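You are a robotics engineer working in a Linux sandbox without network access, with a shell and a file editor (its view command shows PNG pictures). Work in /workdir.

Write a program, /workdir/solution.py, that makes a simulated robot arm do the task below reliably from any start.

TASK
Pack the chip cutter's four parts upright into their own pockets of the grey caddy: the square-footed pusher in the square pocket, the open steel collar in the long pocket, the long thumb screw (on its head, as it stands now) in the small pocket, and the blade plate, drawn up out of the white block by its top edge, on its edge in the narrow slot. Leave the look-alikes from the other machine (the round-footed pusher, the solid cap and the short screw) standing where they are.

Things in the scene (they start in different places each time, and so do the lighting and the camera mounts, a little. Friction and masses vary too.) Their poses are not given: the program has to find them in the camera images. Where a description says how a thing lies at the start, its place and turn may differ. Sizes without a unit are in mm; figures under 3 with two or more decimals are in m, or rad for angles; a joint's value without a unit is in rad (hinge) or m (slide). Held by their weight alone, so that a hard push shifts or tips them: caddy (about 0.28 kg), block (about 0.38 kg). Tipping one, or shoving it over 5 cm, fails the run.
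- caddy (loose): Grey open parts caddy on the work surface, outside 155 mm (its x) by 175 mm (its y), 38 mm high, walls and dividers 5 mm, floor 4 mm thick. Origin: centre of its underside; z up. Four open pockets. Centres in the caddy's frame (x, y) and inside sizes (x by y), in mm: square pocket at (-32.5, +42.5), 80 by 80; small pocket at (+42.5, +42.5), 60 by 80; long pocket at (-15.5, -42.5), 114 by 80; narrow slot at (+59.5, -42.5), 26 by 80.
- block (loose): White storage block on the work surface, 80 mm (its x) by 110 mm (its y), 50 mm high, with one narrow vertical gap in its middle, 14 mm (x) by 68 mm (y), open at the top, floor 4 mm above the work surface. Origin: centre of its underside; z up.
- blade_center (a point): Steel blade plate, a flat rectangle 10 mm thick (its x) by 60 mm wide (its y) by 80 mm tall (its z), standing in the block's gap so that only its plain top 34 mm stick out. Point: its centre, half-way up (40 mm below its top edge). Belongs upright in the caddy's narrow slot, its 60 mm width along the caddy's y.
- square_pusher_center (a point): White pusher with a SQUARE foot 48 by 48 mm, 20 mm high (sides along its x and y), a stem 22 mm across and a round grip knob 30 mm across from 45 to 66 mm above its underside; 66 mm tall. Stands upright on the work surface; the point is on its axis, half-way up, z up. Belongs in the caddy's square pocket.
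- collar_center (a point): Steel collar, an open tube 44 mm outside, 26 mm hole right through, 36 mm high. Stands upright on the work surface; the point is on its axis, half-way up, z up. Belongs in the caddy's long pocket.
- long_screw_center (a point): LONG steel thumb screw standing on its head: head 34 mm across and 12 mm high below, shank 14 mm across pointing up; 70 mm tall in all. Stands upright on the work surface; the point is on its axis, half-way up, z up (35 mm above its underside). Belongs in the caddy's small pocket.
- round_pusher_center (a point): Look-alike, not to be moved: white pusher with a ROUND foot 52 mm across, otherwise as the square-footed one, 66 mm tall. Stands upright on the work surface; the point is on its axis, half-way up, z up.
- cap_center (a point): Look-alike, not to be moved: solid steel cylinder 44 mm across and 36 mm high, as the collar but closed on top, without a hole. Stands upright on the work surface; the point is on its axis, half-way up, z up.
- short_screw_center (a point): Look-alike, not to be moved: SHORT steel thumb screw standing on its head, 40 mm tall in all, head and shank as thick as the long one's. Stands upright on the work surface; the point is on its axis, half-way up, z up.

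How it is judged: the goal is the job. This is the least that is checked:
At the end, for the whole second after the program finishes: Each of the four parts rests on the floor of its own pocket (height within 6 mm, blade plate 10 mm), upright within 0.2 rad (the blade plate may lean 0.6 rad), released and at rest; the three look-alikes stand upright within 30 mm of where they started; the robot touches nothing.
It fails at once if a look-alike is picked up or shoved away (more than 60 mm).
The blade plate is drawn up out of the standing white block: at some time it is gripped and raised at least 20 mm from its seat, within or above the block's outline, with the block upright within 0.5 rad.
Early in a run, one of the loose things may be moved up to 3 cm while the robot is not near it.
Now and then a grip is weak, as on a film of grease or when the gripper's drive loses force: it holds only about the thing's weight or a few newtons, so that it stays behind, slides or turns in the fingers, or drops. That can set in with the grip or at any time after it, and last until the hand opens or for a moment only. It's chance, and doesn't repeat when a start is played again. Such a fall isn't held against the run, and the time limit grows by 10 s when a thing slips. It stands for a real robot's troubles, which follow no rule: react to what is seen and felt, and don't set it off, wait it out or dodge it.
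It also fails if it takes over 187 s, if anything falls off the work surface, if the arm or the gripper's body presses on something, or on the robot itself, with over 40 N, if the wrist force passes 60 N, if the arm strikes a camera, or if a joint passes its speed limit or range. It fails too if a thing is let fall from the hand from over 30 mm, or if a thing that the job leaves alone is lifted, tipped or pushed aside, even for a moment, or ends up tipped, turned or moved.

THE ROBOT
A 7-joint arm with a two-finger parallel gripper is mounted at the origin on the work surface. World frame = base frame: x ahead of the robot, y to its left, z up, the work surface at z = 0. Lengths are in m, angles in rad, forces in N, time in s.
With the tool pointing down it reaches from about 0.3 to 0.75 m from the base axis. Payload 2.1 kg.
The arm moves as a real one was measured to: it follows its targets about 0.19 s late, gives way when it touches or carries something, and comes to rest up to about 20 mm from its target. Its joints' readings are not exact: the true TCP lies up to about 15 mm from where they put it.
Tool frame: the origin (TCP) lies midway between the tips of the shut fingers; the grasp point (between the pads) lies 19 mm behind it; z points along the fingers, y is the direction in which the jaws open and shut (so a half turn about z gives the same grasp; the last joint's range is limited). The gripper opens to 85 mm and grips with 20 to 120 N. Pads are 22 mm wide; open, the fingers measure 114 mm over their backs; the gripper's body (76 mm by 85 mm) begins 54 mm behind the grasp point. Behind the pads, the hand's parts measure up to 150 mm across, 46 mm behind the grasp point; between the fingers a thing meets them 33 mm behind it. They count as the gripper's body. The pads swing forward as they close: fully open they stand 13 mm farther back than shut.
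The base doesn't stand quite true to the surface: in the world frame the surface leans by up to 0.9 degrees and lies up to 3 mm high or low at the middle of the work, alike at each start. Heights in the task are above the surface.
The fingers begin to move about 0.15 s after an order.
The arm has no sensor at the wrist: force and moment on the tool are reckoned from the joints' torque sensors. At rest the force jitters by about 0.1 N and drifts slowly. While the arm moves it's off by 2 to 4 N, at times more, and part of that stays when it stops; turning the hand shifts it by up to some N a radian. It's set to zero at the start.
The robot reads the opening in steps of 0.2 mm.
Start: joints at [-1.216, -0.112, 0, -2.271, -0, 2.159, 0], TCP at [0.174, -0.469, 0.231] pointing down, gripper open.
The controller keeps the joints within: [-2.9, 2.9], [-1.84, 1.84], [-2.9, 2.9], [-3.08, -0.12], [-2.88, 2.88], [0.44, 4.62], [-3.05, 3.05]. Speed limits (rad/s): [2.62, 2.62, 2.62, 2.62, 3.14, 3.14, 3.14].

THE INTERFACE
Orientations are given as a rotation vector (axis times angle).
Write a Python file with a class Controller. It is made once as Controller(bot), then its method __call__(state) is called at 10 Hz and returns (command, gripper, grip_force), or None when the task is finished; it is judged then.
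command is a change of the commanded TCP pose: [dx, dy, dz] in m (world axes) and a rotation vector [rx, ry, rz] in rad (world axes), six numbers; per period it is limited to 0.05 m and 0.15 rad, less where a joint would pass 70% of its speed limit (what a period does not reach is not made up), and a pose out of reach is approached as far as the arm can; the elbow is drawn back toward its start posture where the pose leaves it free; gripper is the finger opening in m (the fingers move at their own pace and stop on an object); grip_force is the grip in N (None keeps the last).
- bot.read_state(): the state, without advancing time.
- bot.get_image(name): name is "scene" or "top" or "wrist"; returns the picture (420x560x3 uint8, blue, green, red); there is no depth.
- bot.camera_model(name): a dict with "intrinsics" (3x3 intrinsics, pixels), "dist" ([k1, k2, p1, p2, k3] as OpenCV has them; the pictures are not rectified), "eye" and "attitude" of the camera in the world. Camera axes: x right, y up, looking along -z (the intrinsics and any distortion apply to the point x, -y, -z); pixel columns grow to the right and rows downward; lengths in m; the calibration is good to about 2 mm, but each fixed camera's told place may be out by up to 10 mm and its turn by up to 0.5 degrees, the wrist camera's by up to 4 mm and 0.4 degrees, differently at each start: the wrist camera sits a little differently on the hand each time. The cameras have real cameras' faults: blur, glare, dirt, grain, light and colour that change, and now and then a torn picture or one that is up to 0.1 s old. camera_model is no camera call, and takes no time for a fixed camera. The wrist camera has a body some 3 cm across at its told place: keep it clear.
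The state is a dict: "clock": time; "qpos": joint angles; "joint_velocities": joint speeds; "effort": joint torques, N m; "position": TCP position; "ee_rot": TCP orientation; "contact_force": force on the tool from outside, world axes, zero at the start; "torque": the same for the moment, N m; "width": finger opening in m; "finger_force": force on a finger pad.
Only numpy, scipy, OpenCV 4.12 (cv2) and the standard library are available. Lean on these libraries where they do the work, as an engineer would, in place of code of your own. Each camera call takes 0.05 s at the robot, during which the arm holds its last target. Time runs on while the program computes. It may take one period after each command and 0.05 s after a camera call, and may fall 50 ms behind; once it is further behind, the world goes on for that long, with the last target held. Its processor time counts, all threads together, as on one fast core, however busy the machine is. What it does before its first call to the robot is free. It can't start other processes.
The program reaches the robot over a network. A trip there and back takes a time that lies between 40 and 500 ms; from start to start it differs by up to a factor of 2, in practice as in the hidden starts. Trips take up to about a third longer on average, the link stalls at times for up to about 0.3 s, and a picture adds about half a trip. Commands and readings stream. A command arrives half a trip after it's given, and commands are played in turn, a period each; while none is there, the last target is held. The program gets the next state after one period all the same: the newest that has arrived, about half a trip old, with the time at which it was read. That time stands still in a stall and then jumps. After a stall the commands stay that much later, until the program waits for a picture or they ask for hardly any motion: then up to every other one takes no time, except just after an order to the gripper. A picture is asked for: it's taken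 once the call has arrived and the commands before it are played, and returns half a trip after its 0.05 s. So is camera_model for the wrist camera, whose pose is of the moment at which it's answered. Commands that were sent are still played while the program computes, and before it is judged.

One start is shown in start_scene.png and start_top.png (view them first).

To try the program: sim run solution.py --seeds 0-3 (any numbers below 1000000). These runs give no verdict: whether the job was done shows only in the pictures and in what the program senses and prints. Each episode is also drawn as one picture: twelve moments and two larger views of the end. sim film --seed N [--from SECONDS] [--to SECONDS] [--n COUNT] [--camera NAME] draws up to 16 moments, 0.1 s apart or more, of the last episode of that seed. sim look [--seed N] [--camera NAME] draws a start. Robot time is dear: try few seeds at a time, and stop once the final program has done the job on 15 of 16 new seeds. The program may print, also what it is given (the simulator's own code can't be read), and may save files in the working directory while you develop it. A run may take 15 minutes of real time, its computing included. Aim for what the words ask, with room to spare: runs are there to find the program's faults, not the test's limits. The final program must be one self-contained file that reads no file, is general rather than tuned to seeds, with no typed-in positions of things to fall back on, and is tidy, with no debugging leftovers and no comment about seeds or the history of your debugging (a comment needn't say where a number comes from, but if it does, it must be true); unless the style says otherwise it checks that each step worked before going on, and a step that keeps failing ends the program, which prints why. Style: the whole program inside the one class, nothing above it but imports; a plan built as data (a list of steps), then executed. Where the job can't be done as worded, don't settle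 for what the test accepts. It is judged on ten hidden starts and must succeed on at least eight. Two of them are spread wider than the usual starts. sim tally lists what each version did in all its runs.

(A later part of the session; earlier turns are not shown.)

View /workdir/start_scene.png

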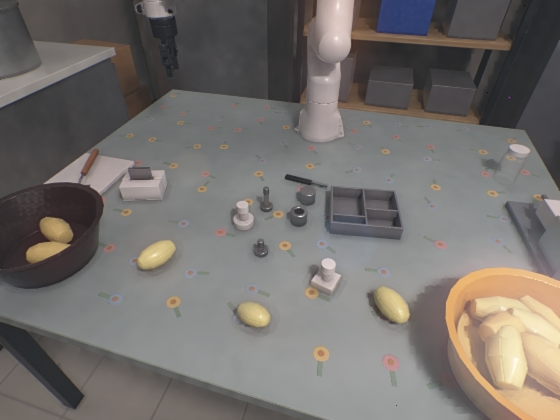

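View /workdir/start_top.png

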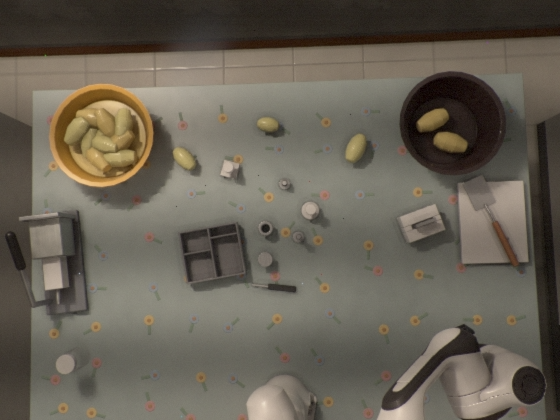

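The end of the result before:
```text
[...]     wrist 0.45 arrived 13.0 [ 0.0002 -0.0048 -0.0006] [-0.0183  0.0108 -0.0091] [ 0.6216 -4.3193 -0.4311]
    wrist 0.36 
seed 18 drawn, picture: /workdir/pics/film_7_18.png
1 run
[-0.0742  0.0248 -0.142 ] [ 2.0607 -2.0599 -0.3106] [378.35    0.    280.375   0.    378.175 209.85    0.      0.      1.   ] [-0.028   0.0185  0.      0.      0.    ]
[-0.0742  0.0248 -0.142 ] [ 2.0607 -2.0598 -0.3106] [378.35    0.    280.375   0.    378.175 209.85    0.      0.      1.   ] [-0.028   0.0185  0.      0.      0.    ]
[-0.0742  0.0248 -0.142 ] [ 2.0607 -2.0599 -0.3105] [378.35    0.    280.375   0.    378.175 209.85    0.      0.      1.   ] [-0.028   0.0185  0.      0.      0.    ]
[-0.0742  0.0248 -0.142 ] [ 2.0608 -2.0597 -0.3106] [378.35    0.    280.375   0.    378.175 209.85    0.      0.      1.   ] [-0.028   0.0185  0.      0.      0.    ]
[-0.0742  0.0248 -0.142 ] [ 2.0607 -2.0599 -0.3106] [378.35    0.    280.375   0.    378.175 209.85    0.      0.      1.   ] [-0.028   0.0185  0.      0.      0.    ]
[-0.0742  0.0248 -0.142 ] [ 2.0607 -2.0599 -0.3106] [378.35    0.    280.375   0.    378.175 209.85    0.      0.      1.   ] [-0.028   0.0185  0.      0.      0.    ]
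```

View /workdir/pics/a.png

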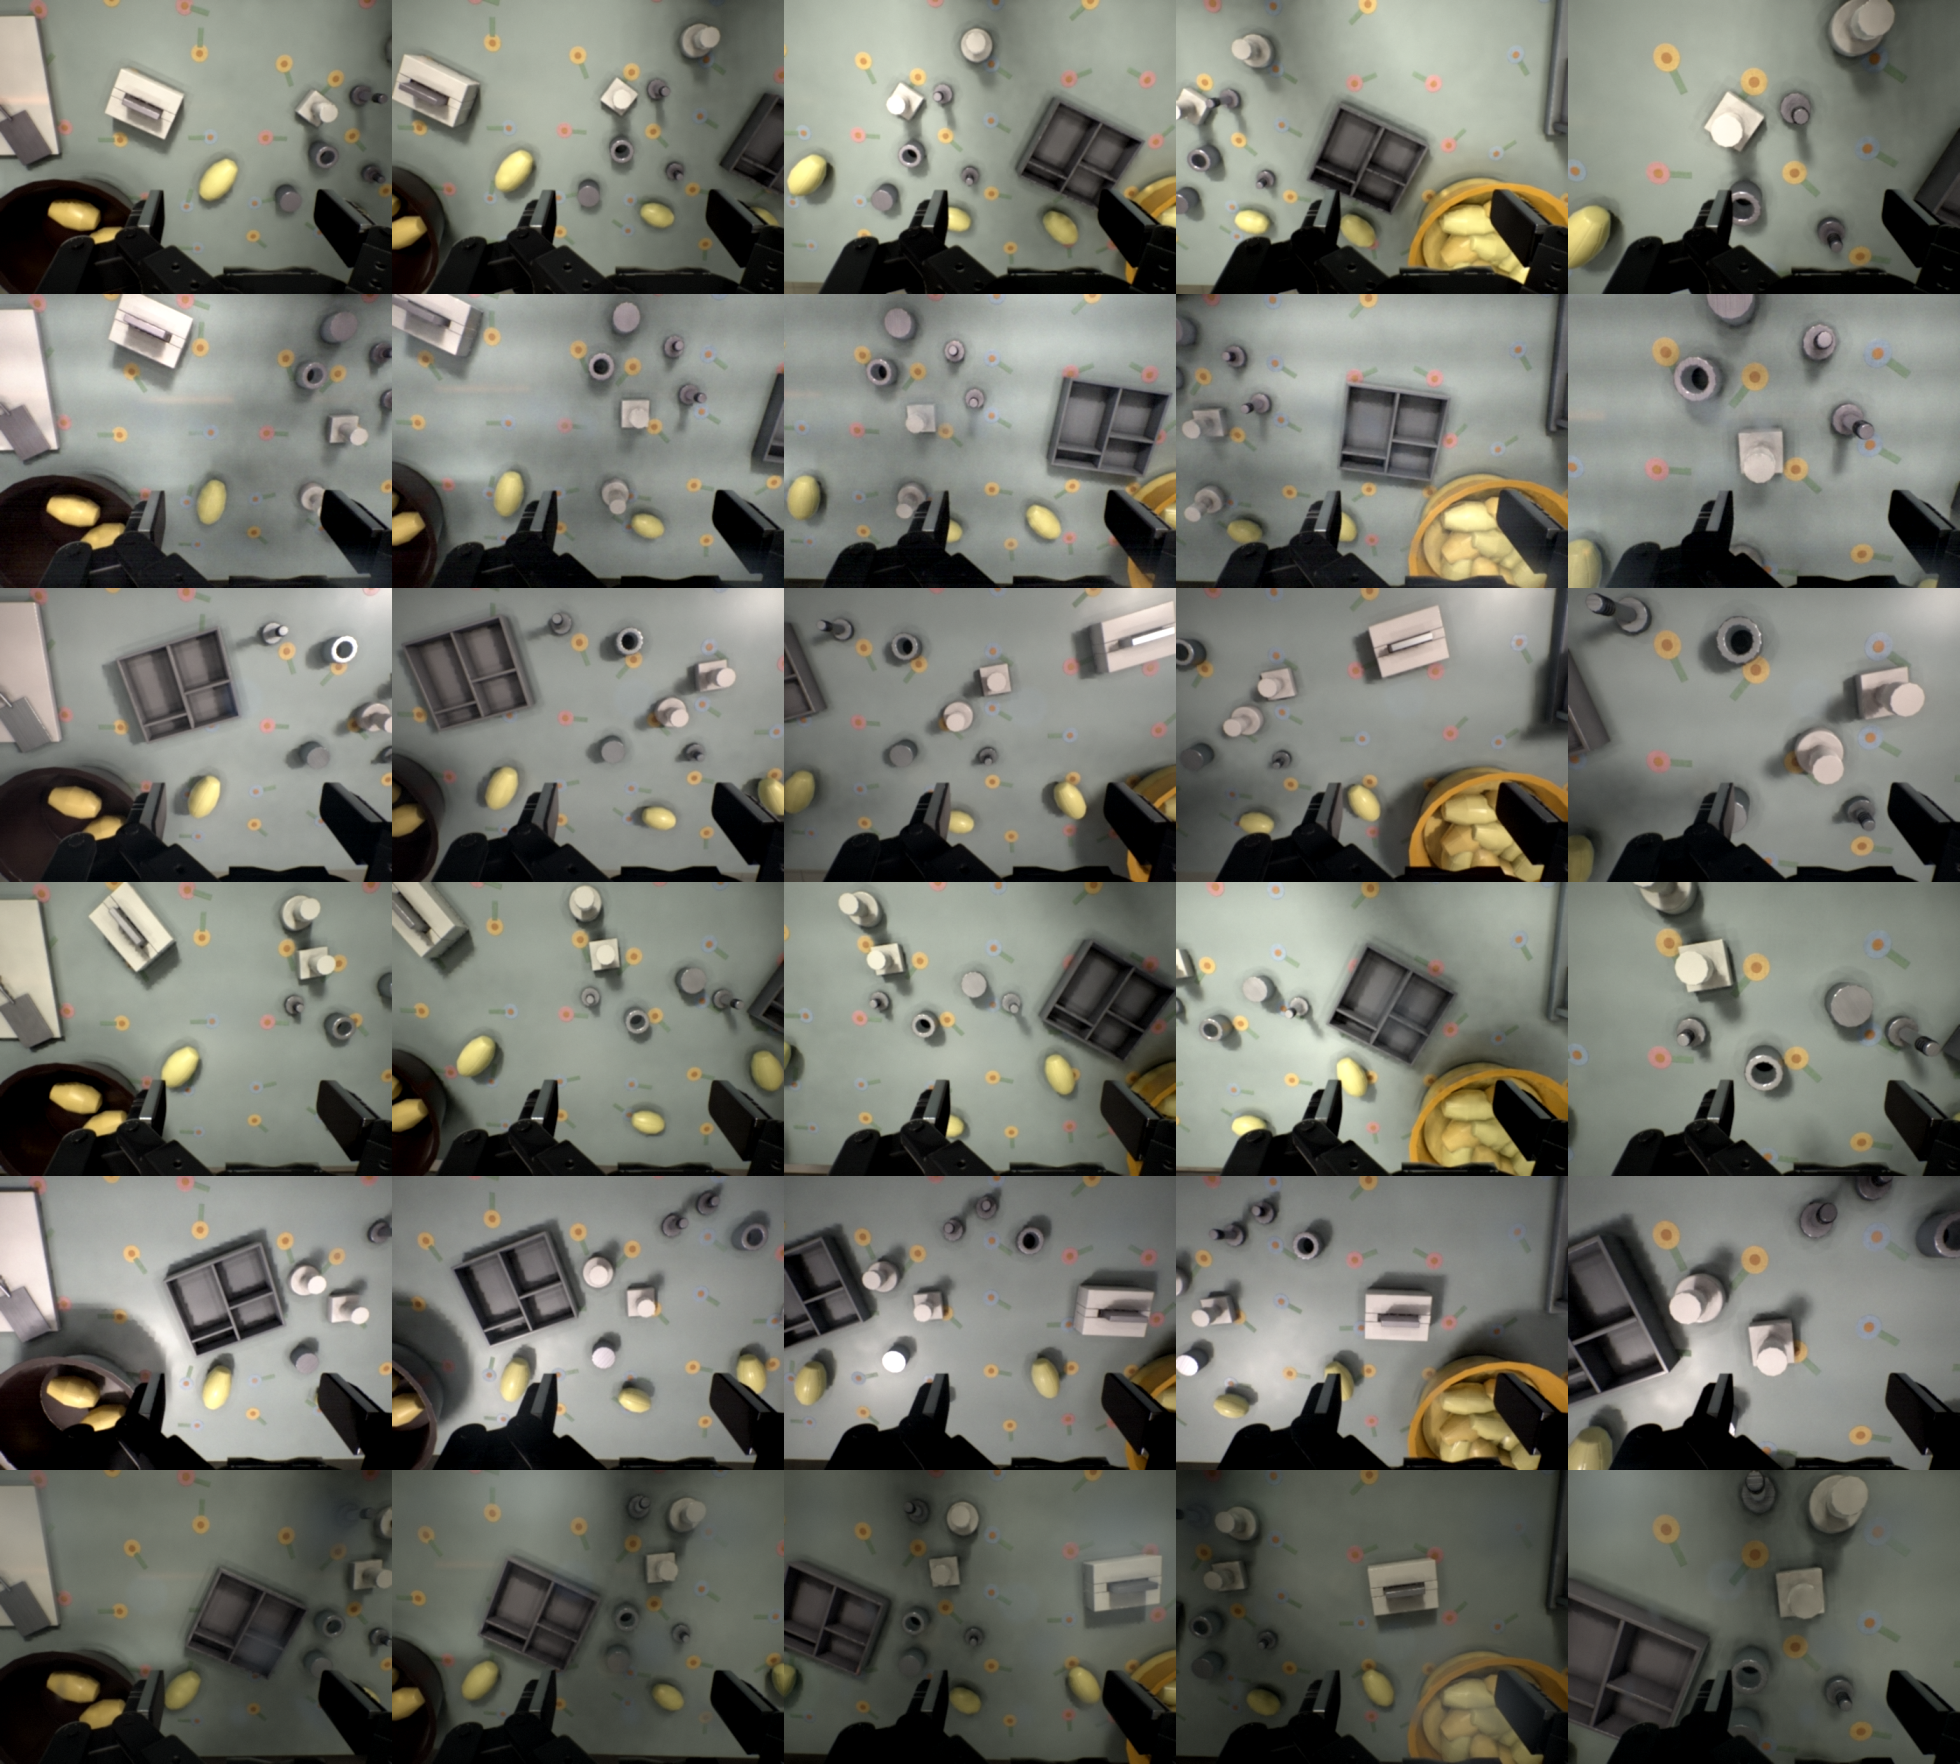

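```bash
cd /workdir; python3 - <<'E'
import pickle,numpy as np,cv2
from scipy.spatial.transform import Rotation as R
rows=[]
for f,k in (('p0',7),('s6',3),('s14',4),('p0',10)):
    log,imgs=pickle.load(open(f'/workdir/data/{f}.pkl','rb'))
    n,im,m,st=imgs[k];Rt=R.from_rotvec(st['ee_rot'])
    e=Rt.inv().apply(m['eye']-st['position']);Rc=(Rt.inv()*R.from_rotvec(m['attitude'])).as_matrix()@np.diag([1,-1,-1])
    im=cv2.undistort(im,m['intrinsics'],m['dist']); im=(255*(im/255)**.5).astype(np.uint8)
    im=cv2.resize(im,None,fx=3,fy=3,interpolation=cv2.INTER_CUBIC)
    w=st['width']/2; tip=-.013 if w>.04 else -.0015
    for s in (1,-1):
        P=np.array([[x,s*y,z] for x in(-.011,.011) for y in (w,w+.0075) for z in (tip,tip-.0375)])
        q=(P-e)@Rc@m['intrinsics'].T; q=q[:,:2]/q[:,2:]*3+1
        for i in range(8):
            for b in (1,2,4):
                if not i&b: cv2.line(im,tuple(q[i].astype(int)),tuple(q[i|b].astype(int)),(0,0,255),1)
    rows.append(im[780:])
cv2.imwrite('/workdir/pics/a.png',np.vstack(rows))
E
```

View /workdir/pics/a.png

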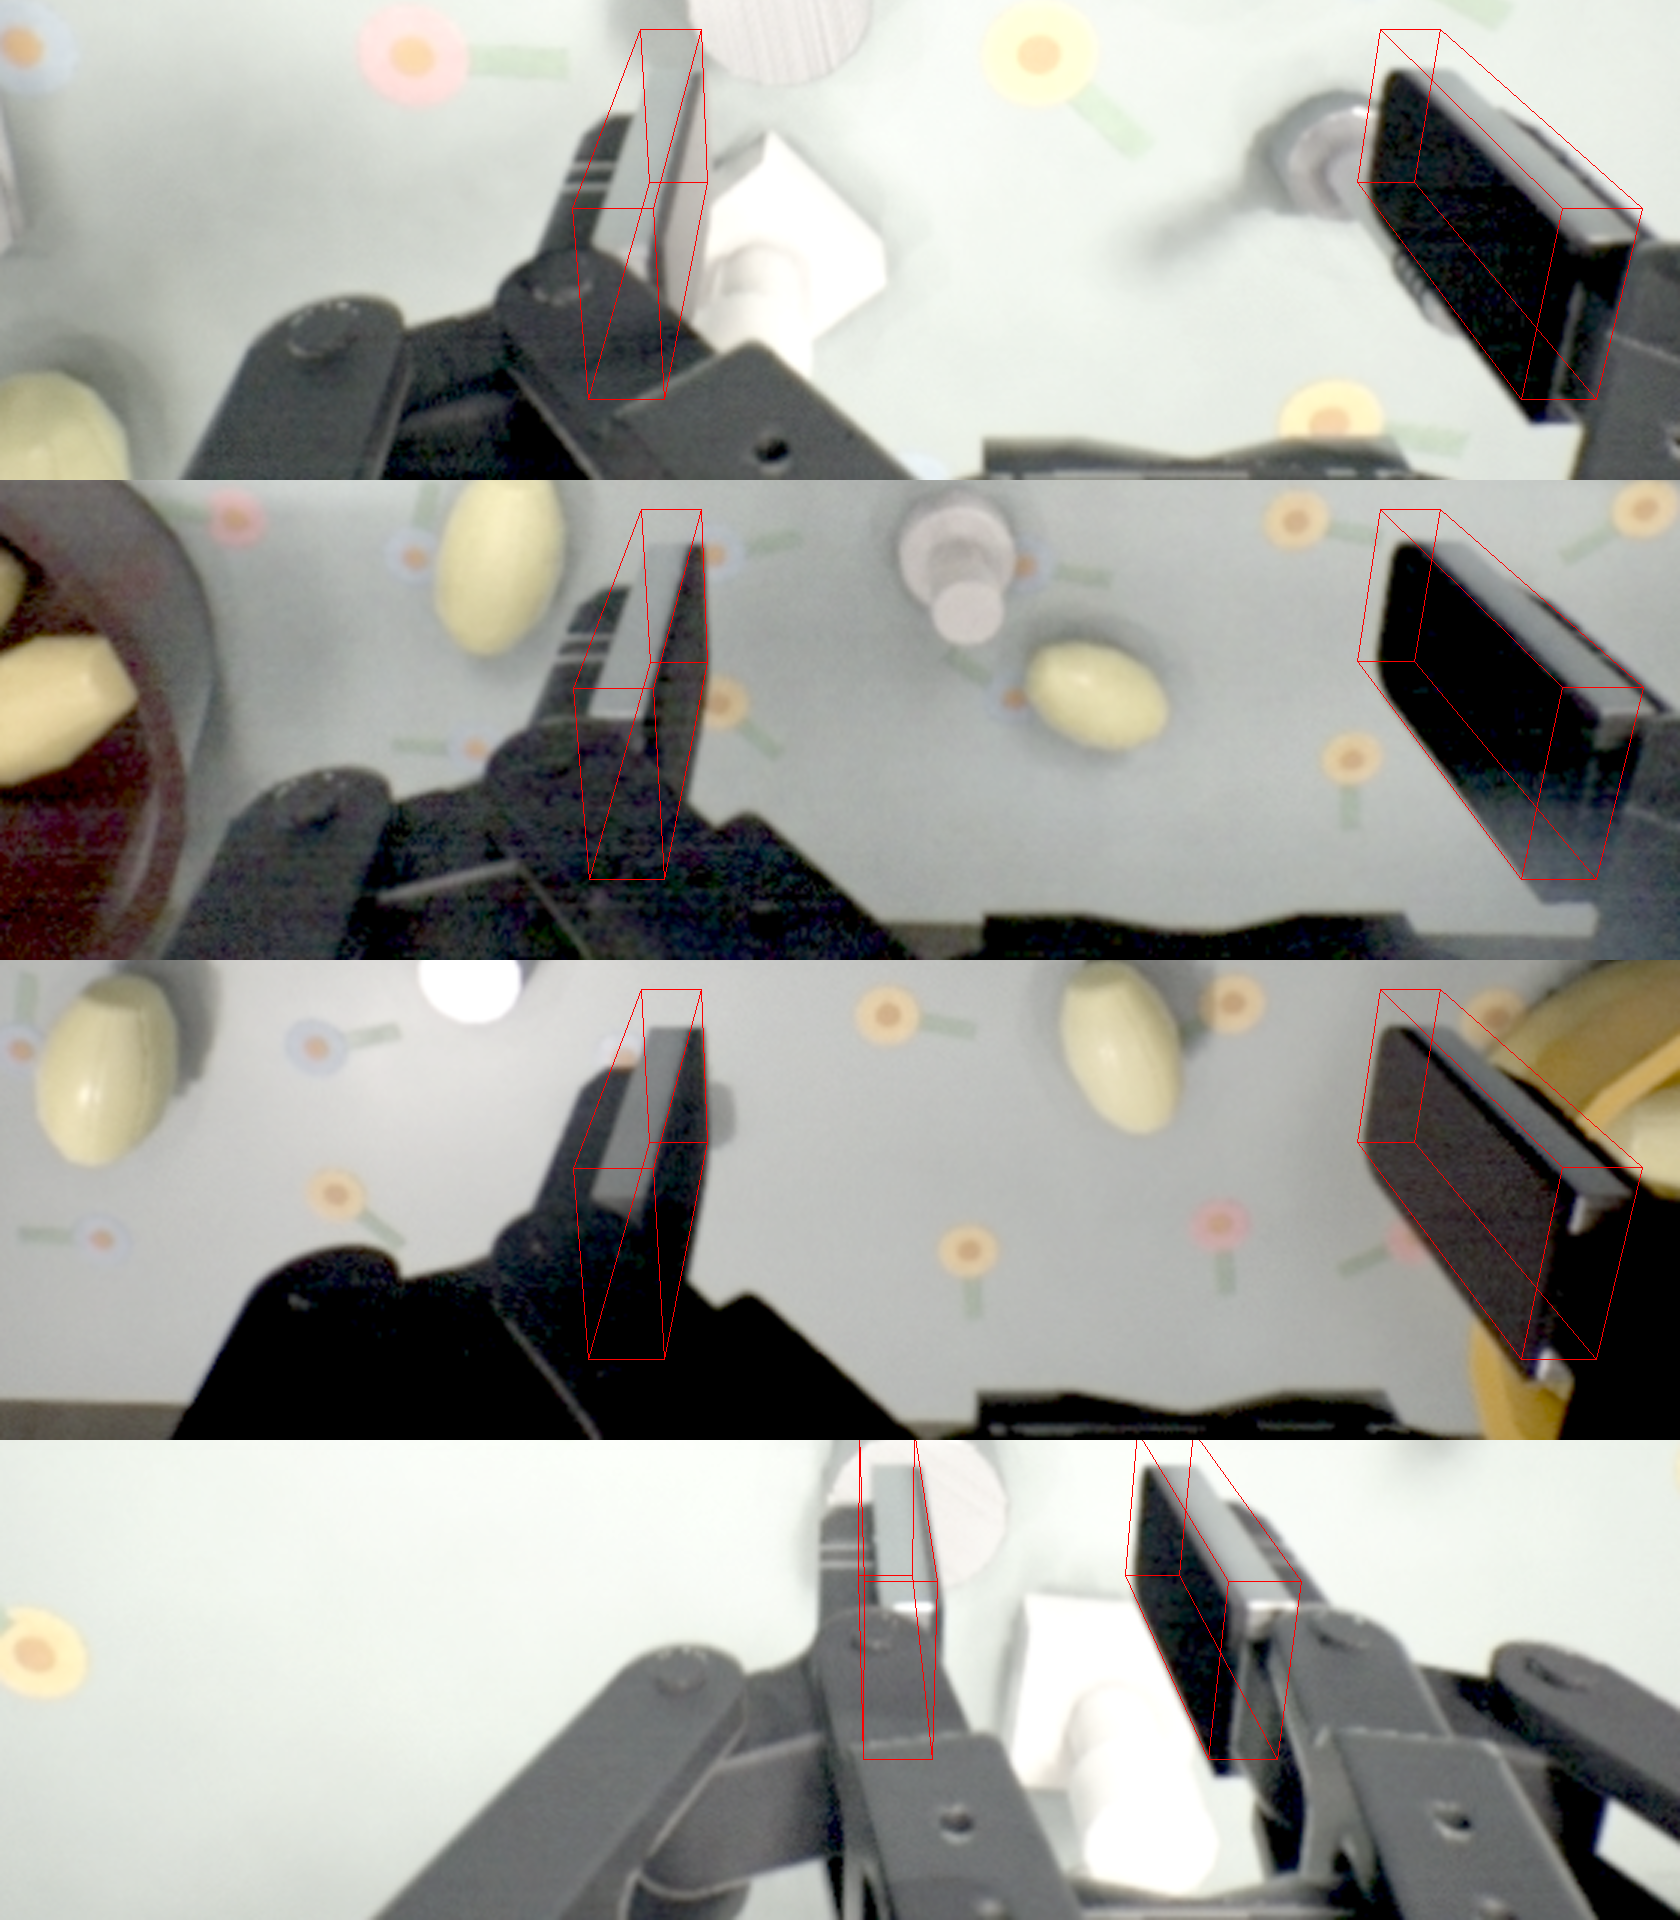

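```bash
cd /workdir; cat > dev/vis.py <<'E'
from types import SimpleNamespace as Record
import cv2
import numpy as np
from scipy import fft, ndimage, optimize
from scipy.spatial.transform import Rotation


class Vis:
    # Shapes are upright prisms in mm: (form, x, y, half x, half y, bottom, top, solid).
    SHAPES = {
        "caddy": [("box", 0, 0, 77.5, 87.5, 0, 38, True),
                  ("box", -32.5, 42.5, 40, 40, 4, 38, False),
                  ("box", 42.5, 42.5, 30, 40, 4, 38, False),
                  ("box", -15.5, -42.5, 57, 40, 4, 38, False),
                  ("box", 59.5, -42.5, 13, 40, 4, 38, False)],
        "block": [("box", 0, 0, 40, 55, 0, 50, True),
                  ("box", 0, 0, 5, 30, 50, 84, True)],
        "blade": [("box", 0, 0, 5, 30, 0, 80, True)],
        "square pusher": [("box", 0, 0, 24, 24, 0, 20, True),
                          ("round", 0, 0, 11, 11, 20, 45, True),
                          ("round", 0, 0, 15, 15, 45, 66, True)],
        "round pusher": [("round", 0, 0, 26, 26, 0, 20, True),
                         ("round", 0, 0, 11, 11, 20, 45, True),
                         ("round", 0, 0, 15, 15, 45, 66, True)],
        "collar": [("round", 0, 0, 22, 22, 0, 36, True),
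                   ("round", 0, 0, 13, 13, 0, 36, False)],
        "cap": [("round", 0, 0, 22, 22, 0, 36, True)],
        "long screw": [("round", 0, 0, 17, 17, 0, 12, True),
                       ("round", 0, 0, 7, 7, 12, 70, True)],
        "short screw": [("round", 0, 0, 17, 17, 0, 12, True),
                        ("round", 0, 0, 7, 7, 12, 40, True)],
        "pads": [("box", 0, 46, 11, 3.5, -50.5, -13, True),
                 ("box", 0, -46, 11, 3.5, -50.5, -13, True)],
    }

    def setup(self, model, st):
        self.K = model["intrinsics"]
        self.undistort = cv2.initUndistortRectifyMap(self.K, model["dist"], None, self.K, (560, 420), cv2.CV_32FC1)
        hand = Rotation.from_rotvec(st["ee_rot"]).as_matrix()
        self.mount_rot = hand.T @ Rotation.from_rotvec(model["attitude"]).as_matrix() @ np.diag([1, -1, -1])
        self.mount_pos = hand.T @ (model["eye"] - st["position"])

    def edge_field(self, image):
        """Edge strength and doubled edge angle as a complex number per pixel."""
        logs = np.log(cv2.GaussianBlur(image.astype(np.float32), (0, 0), 0.8) + 0.25 * np.median(image) + 4)
        mix = np.float32([[0.25, 0.45, 0.3], [0, -1.6, 1.6], [0.7, -0.35, -0.35]])
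        grey, red, blue = cv2.split(cv2.transform(logs, mix))
        field = 0
        for channel in (grey, cv2.GaussianBlur(red, (0, 0), 1.0), cv2.GaussianBlur(blue, (0, 0), 1.0)):
            slope = cv2.Scharr(channel, -1, 1, 0, scale=1 / 32) + 1j * cv2.Scharr(channel, -1, 0, 1, scale=1 / 32)
            field = field + slope * slope
        size = np.sqrt(np.abs(field)) + 1e-6
        floor = 0.7 * cv2.GaussianBlur(size, (0, 0), 3) + 2.0 * np.median(size[::4, ::4]) + 0.004
        return (field / (size * np.hypot(size, 1.5 * floor))).astype(np.complex64)

    def hand_mask(self, width):
        mask = np.ones((420, 560), np.uint8)
        half, tip = 500 * width, -13 * (width / 0.085) ** 3
        for side in (1, -1):
            for box in ([(x, y, z) for x in (-12, 14) for y in (half - 1, half + 14) for z in (tip, tip - 45)],
                        [(x, y, z) for x in (-19, 19) for y, z in ((half, tip - 38), (half + 27, tip - 38), (66, -88), (0, -88))]):
                pixels = self.project(self.mount_rot, self.mount_pos, np.array(box) * [1e-3, 1e-3 * side, 1e-3])
                cv2.fillConvexPoly(mask, cv2.convexHull(pixels.astype(np.int32)), 0)
        mask[400:] = mask[:3] = mask[:, :3] = mask[:, -3:] = 0
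        return mask.astype(np.float32)

    def make_view(self, field, st, masked=True):
        hand = Rotation.from_rotvec(st["ee_rot"]).as_matrix()
        free = self.hand_mask(st["width"]) if masked else np.ones(field.shape, np.float32)
        sharp = cv2.merge([field.real * free, field.imag * free, free])
        soft = cv2.GaussianBlur(sharp, (0, 0), 2.0) * np.float32([1.6, 1.6, 1])
        return Record(rot=hand @ self.mount_rot, eye=st["position"] + hand @ self.mount_pos,
                      sharp=sharp, soft=soft)

    def project(self, rot, eye, points):
        rays = (points - eye) @ (rot @ self.K.T)
        return rays[..., :2] / rays[..., 2:]

    @staticmethod
    def inside(shape, points):
        filled = np.zeros(points.shape[:-1], bool)
        for form, cx, cy, hx, hy, z0, z1, solid in shape:
            x, y, z = abs(points[..., 0] - cx), abs(points[..., 1] - cy), points[..., 2]
            skin = 0.4 if solid else -0.4
            within = np.hypot(x, y) < hx - skin if form == "round" else (x < hx - skin) & (y < hy - skin)
            within &= (z > z0 + skin) & (z < z1 - skin)
            filled = filled | within if solid else filled & ~within
        return filled

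    @staticmethod
    def ring(prism, z, step):
        form, cx, cy, hx, hy = prism[:5]
        if form == "round":
            turn = np.linspace(0, 2 * np.pi, max(12, int(2 * np.pi * hx / step)), endpoint=False)
            x, y = np.cos(turn), np.sin(turn)
            tx, ty = -y, x
        else:
            u, v = ((np.arange(n) + 0.5) * 2 / n - 1 for n in (int(2 * hx / step) + 1, int(2 * hy / step) + 1))
            x, y = np.r_[u, u, v * 0 - 1, v * 0 + 1], np.r_[u * 0 - 1, u * 0 + 1, v, v]
            tx = np.r_[np.ones(2 * len(u)), np.zeros(2 * len(v))]
            ty = 1 - tx
        return np.c_[cx + hx * x, cy + hy * y, x * 0 + z, tx, ty, x * 0]

    def outline(self, name, rot, pos, view):
        """Points and tangents of the edges that the view can see, in the thing's frame."""
        shape = self.SHAPES[name]
        eye = 1000 * (view.eye - pos) @ rot
        step = {"caddy": 8, "block": 5}.get(name, 3)
        edges = []
        for prism in shape:
            form, cx, cy, hx, hy, z0, z1, solid = prism
            edges += [self.ring(prism, z1, step), self.ring(prism, z0, 2 * step)]
            if form == "box":
                posts = [(cx + a * hx, cy + b * hy) for a in (-1, 1) for b in (-1, 1)]
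            elif solid:
                bearing = np.arctan2(eye[1], eye[0])
                spread = np.arccos(min(1, hx / np.hypot(*eye[:2])))
                posts = [(hx * np.cos(bearing + a), hx * np.sin(bearing + a)) for a in (-spread, spread)]
            else:
                posts = []
            slant = np.hypot(*eye[:2]) / np.linalg.norm(eye)
            count = int((z1 - z0) * slant / step)
            edges += [[[x, y, z0 + (z1 - z0) * (k + 0.5) / count, 0, 0, 1]] for x, y in posts for k in range(count)]
        edges = np.vstack(edges)
        rays = eye - edges[:, :3]
        rays /= np.linalg.norm(rays, axis=1, keepdims=True)
        along = np.r_[1, 2, 3.5, np.arange(5, 90, 4)][:, None, None]
        edges = edges[~self.inside(shape, edges[:, :3] + along * rays).any(0)]
        return edges[:, :3] / 1000, edges[:, 3:]

    def template(self, name, rot, pos, view):
        points, tangents = self.outline(name, rot, pos, view)
        world = points @ rot.T + pos
        step = self.project(view.rot, view.eye, world + 1e-4 * tangents @ rot.T) - self.project(view.rot, view.eye, world)
        angle = 2 * np.arctan2(step[:, 0], -step[:, 1])
        return Record(view=view, points=points, normal=np.float32([np.cos(angle), np.sin(angle)]).T)

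    def response(self, templates, rot, places, layer="sharp"):
        """Mean edge agreement over all the views, for each of several places."""
        total = seen = count = 0
        for t in templates:
            matrix = t.view.rot @ self.K.T
            rays = np.float32((places - t.view.eye) @ matrix)[:, None] + np.float32(t.points @ rot.T @ matrix)
            values = cv2.remap(getattr(t.view, layer), rays[..., :2] / rays[..., 2:], None, cv2.INTER_LINEAR)
            total = total + values[..., 0] @ t.normal[:, 0] + values[..., 1] @ t.normal[:, 1]
            seen = seen + values[..., 2].sum(1)
            count += len(t.points)
        return total / np.maximum(seen, 0.6 * count)

    def search(self, name, rots, pos, views, reach, pitch=0.003):
        steps = np.arange(-reach, reach + 1e-6, pitch)
        places = pos + np.array([(x, y, 0) for x in steps for y in steps])
        found = []
        for rot in rots:
            scores = self.response([self.template(name, rot, pos, v) for v in views], rot, places, "soft")
            found.append(Record(name=name, rot=rot, pos=places[scores.argmax()], score=scores.max()))
        return max(found, key=lambda f: f.score)

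    def refine(self, thing, views, freedom, layers=("soft", "sharp")):
        """Best pose near the given one; freedom is the expected error in x, y, z and about them."""
        freedom = np.array(freedom, float)
        loose = freedom > 0
        unit = np.r_[[1e-3] * 3, [0.012] * 3]
        def pose(x):
            change = np.zeros(6)
            change[loose] = x * unit[loose]
            return cv2.Rodrigues(change[3:])[0] @ thing.rot, thing.pos + change[:3]
        def cost(x):
            rot, pos = pose(x)
            return 0.004 * np.sum((x * unit[loose] / freedom[loose]) ** 2) - self.response(templates, rot, pos[None], layer)[0]
        def slope(x):
            return np.array([cost(x + d) - cost(x - d) for d in 0.4 * np.eye(len(x))]) / 0.8
        x = np.zeros(loose.sum())
        for layer in layers:
            templates = [self.template(thing.name, *pose(x), v) for v in views]
            x = optimize.minimize(lambda x: 50 * cost(x), x, jac=lambda x: 50 * slope(x), method="L-BFGS-B",
                                  options=dict(maxiter=15, maxls=5, ftol=2e-4)).x
        rot, pos = pose(x)
        return Record(name=thing.name, rot=rot, pos=pos, score=self.response(templates, rot, pos[None])[0])

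    @staticmethod
    def turn(angle):
        return Rotation.from_rotvec([0, 0, angle]).as_matrix()
E
cat > dev/t1.py <<'E'
import sys,pickle,time;sys.path.insert(0,'dev')
from vis import *
np.set_printoptions(precision=4,suppress=True,linewidth=170)
def draw(V,im,th,v,col=(0,0,255),k=1):
    p,_=V.outline(th.name,th.rot,th.pos,v)
    for q in V.project(v.rot,v.eye,p@th.rot.T+th.pos): cv2.circle(im,tuple(int(round(a)) for a in (q+.5)*k-.5),k//2,col,-1)
def load(f):
    log,imgs=pickle.load(open(f'data/{f}.pkl','rb')); W=[i for i in imgs if i[0]=='wrist']
    V=Vis();V.setup(W[0][2],W[0][3]); return V,[(cv2.remap(i[1],*V.undistort,cv2.INTER_LINEAR),i[3]) for i in W]
if __name__=='__main__':
  out=[]
  for f in ('p0','s4','s6','s9','s11','s14','s18'):
    V,W=load(f); W=[w for w in W if w[1]['width']>.08]
    t=time.process_time();F=[V.edge_field(w[0]) for w in W];t1=time.process_time()
    st=dict(ee_rot=np.zeros(3),position=np.zeros(3),width=.085)
    v=V.make_view(np.mean(F,0),st,False)
    th=V.search('pads',[np.eye(3)],np.zeros(3),[v],.008,.001)
    th=V.refine(th,[v],[.02,.02,.02,0,0,0]);print(f,th.pos,th.score,(t1-t)/len(W),time.process_time()-t1)
    im=cv2.cvtColor(np.uint8(np.abs(np.mean(F,0))*255),cv2.COLOR_GRAY2BGR);im=cv2.resize(im,None,fx=2,fy=2);draw(V,im,th,v,k=2);out.append(im[500:,:])
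    if f=='s18':
        a=cv2.cvtColor(np.uint8(np.abs(F[2])*255),cv2.COLOR_GRAY2BGR);V.mount_pos-=th.pos;a[...,0]=np.where(V.hand_mask(.085)>0,a[...,0],120)
        b=cv2.cvtColor(np.uint8(np.abs(F[4])*255),cv2.COLOR_GRAY2BGR)
  cv2.imwrite('pics/a.png',np.vstack(out[:2]+out[-2:]+[np.hstack([a,b])]))
E
OMP_NUM_THREADS=1 python3 dev/t1.py
```

View /workdir/pics/a.png

```text
p0 [ 0.0032 -0.001  -0.0008] 0.41036987 0.019280841125000003 0.024186408000000048
s4 [ 0.0002  0.0003 -0.0001] 0.37574273 0.017642931399999996 0.014975351999999997
s6 [ 0.0013 -0.0009 -0.0031] 0.3504651 0.01694594300000001 0.013587309999999908
s9 [ 0.0017 -0.0012 -0.0021] 0.43958598 0.017400283399999994 0.016383272999999976
s11 [ 0.0041 -0.0005  0.0003] 0.39396933 0.017784617600000007 0.010994398999999988
s14 [ 0.0034 -0.0006 -0.0016] 0.3929186 0.017966105799999976 0.014355440999999969
s18 [ 0.0033 -0.0002 -0.0026] 0.36855173 0.017831497799999995 0.013058780000000159
```

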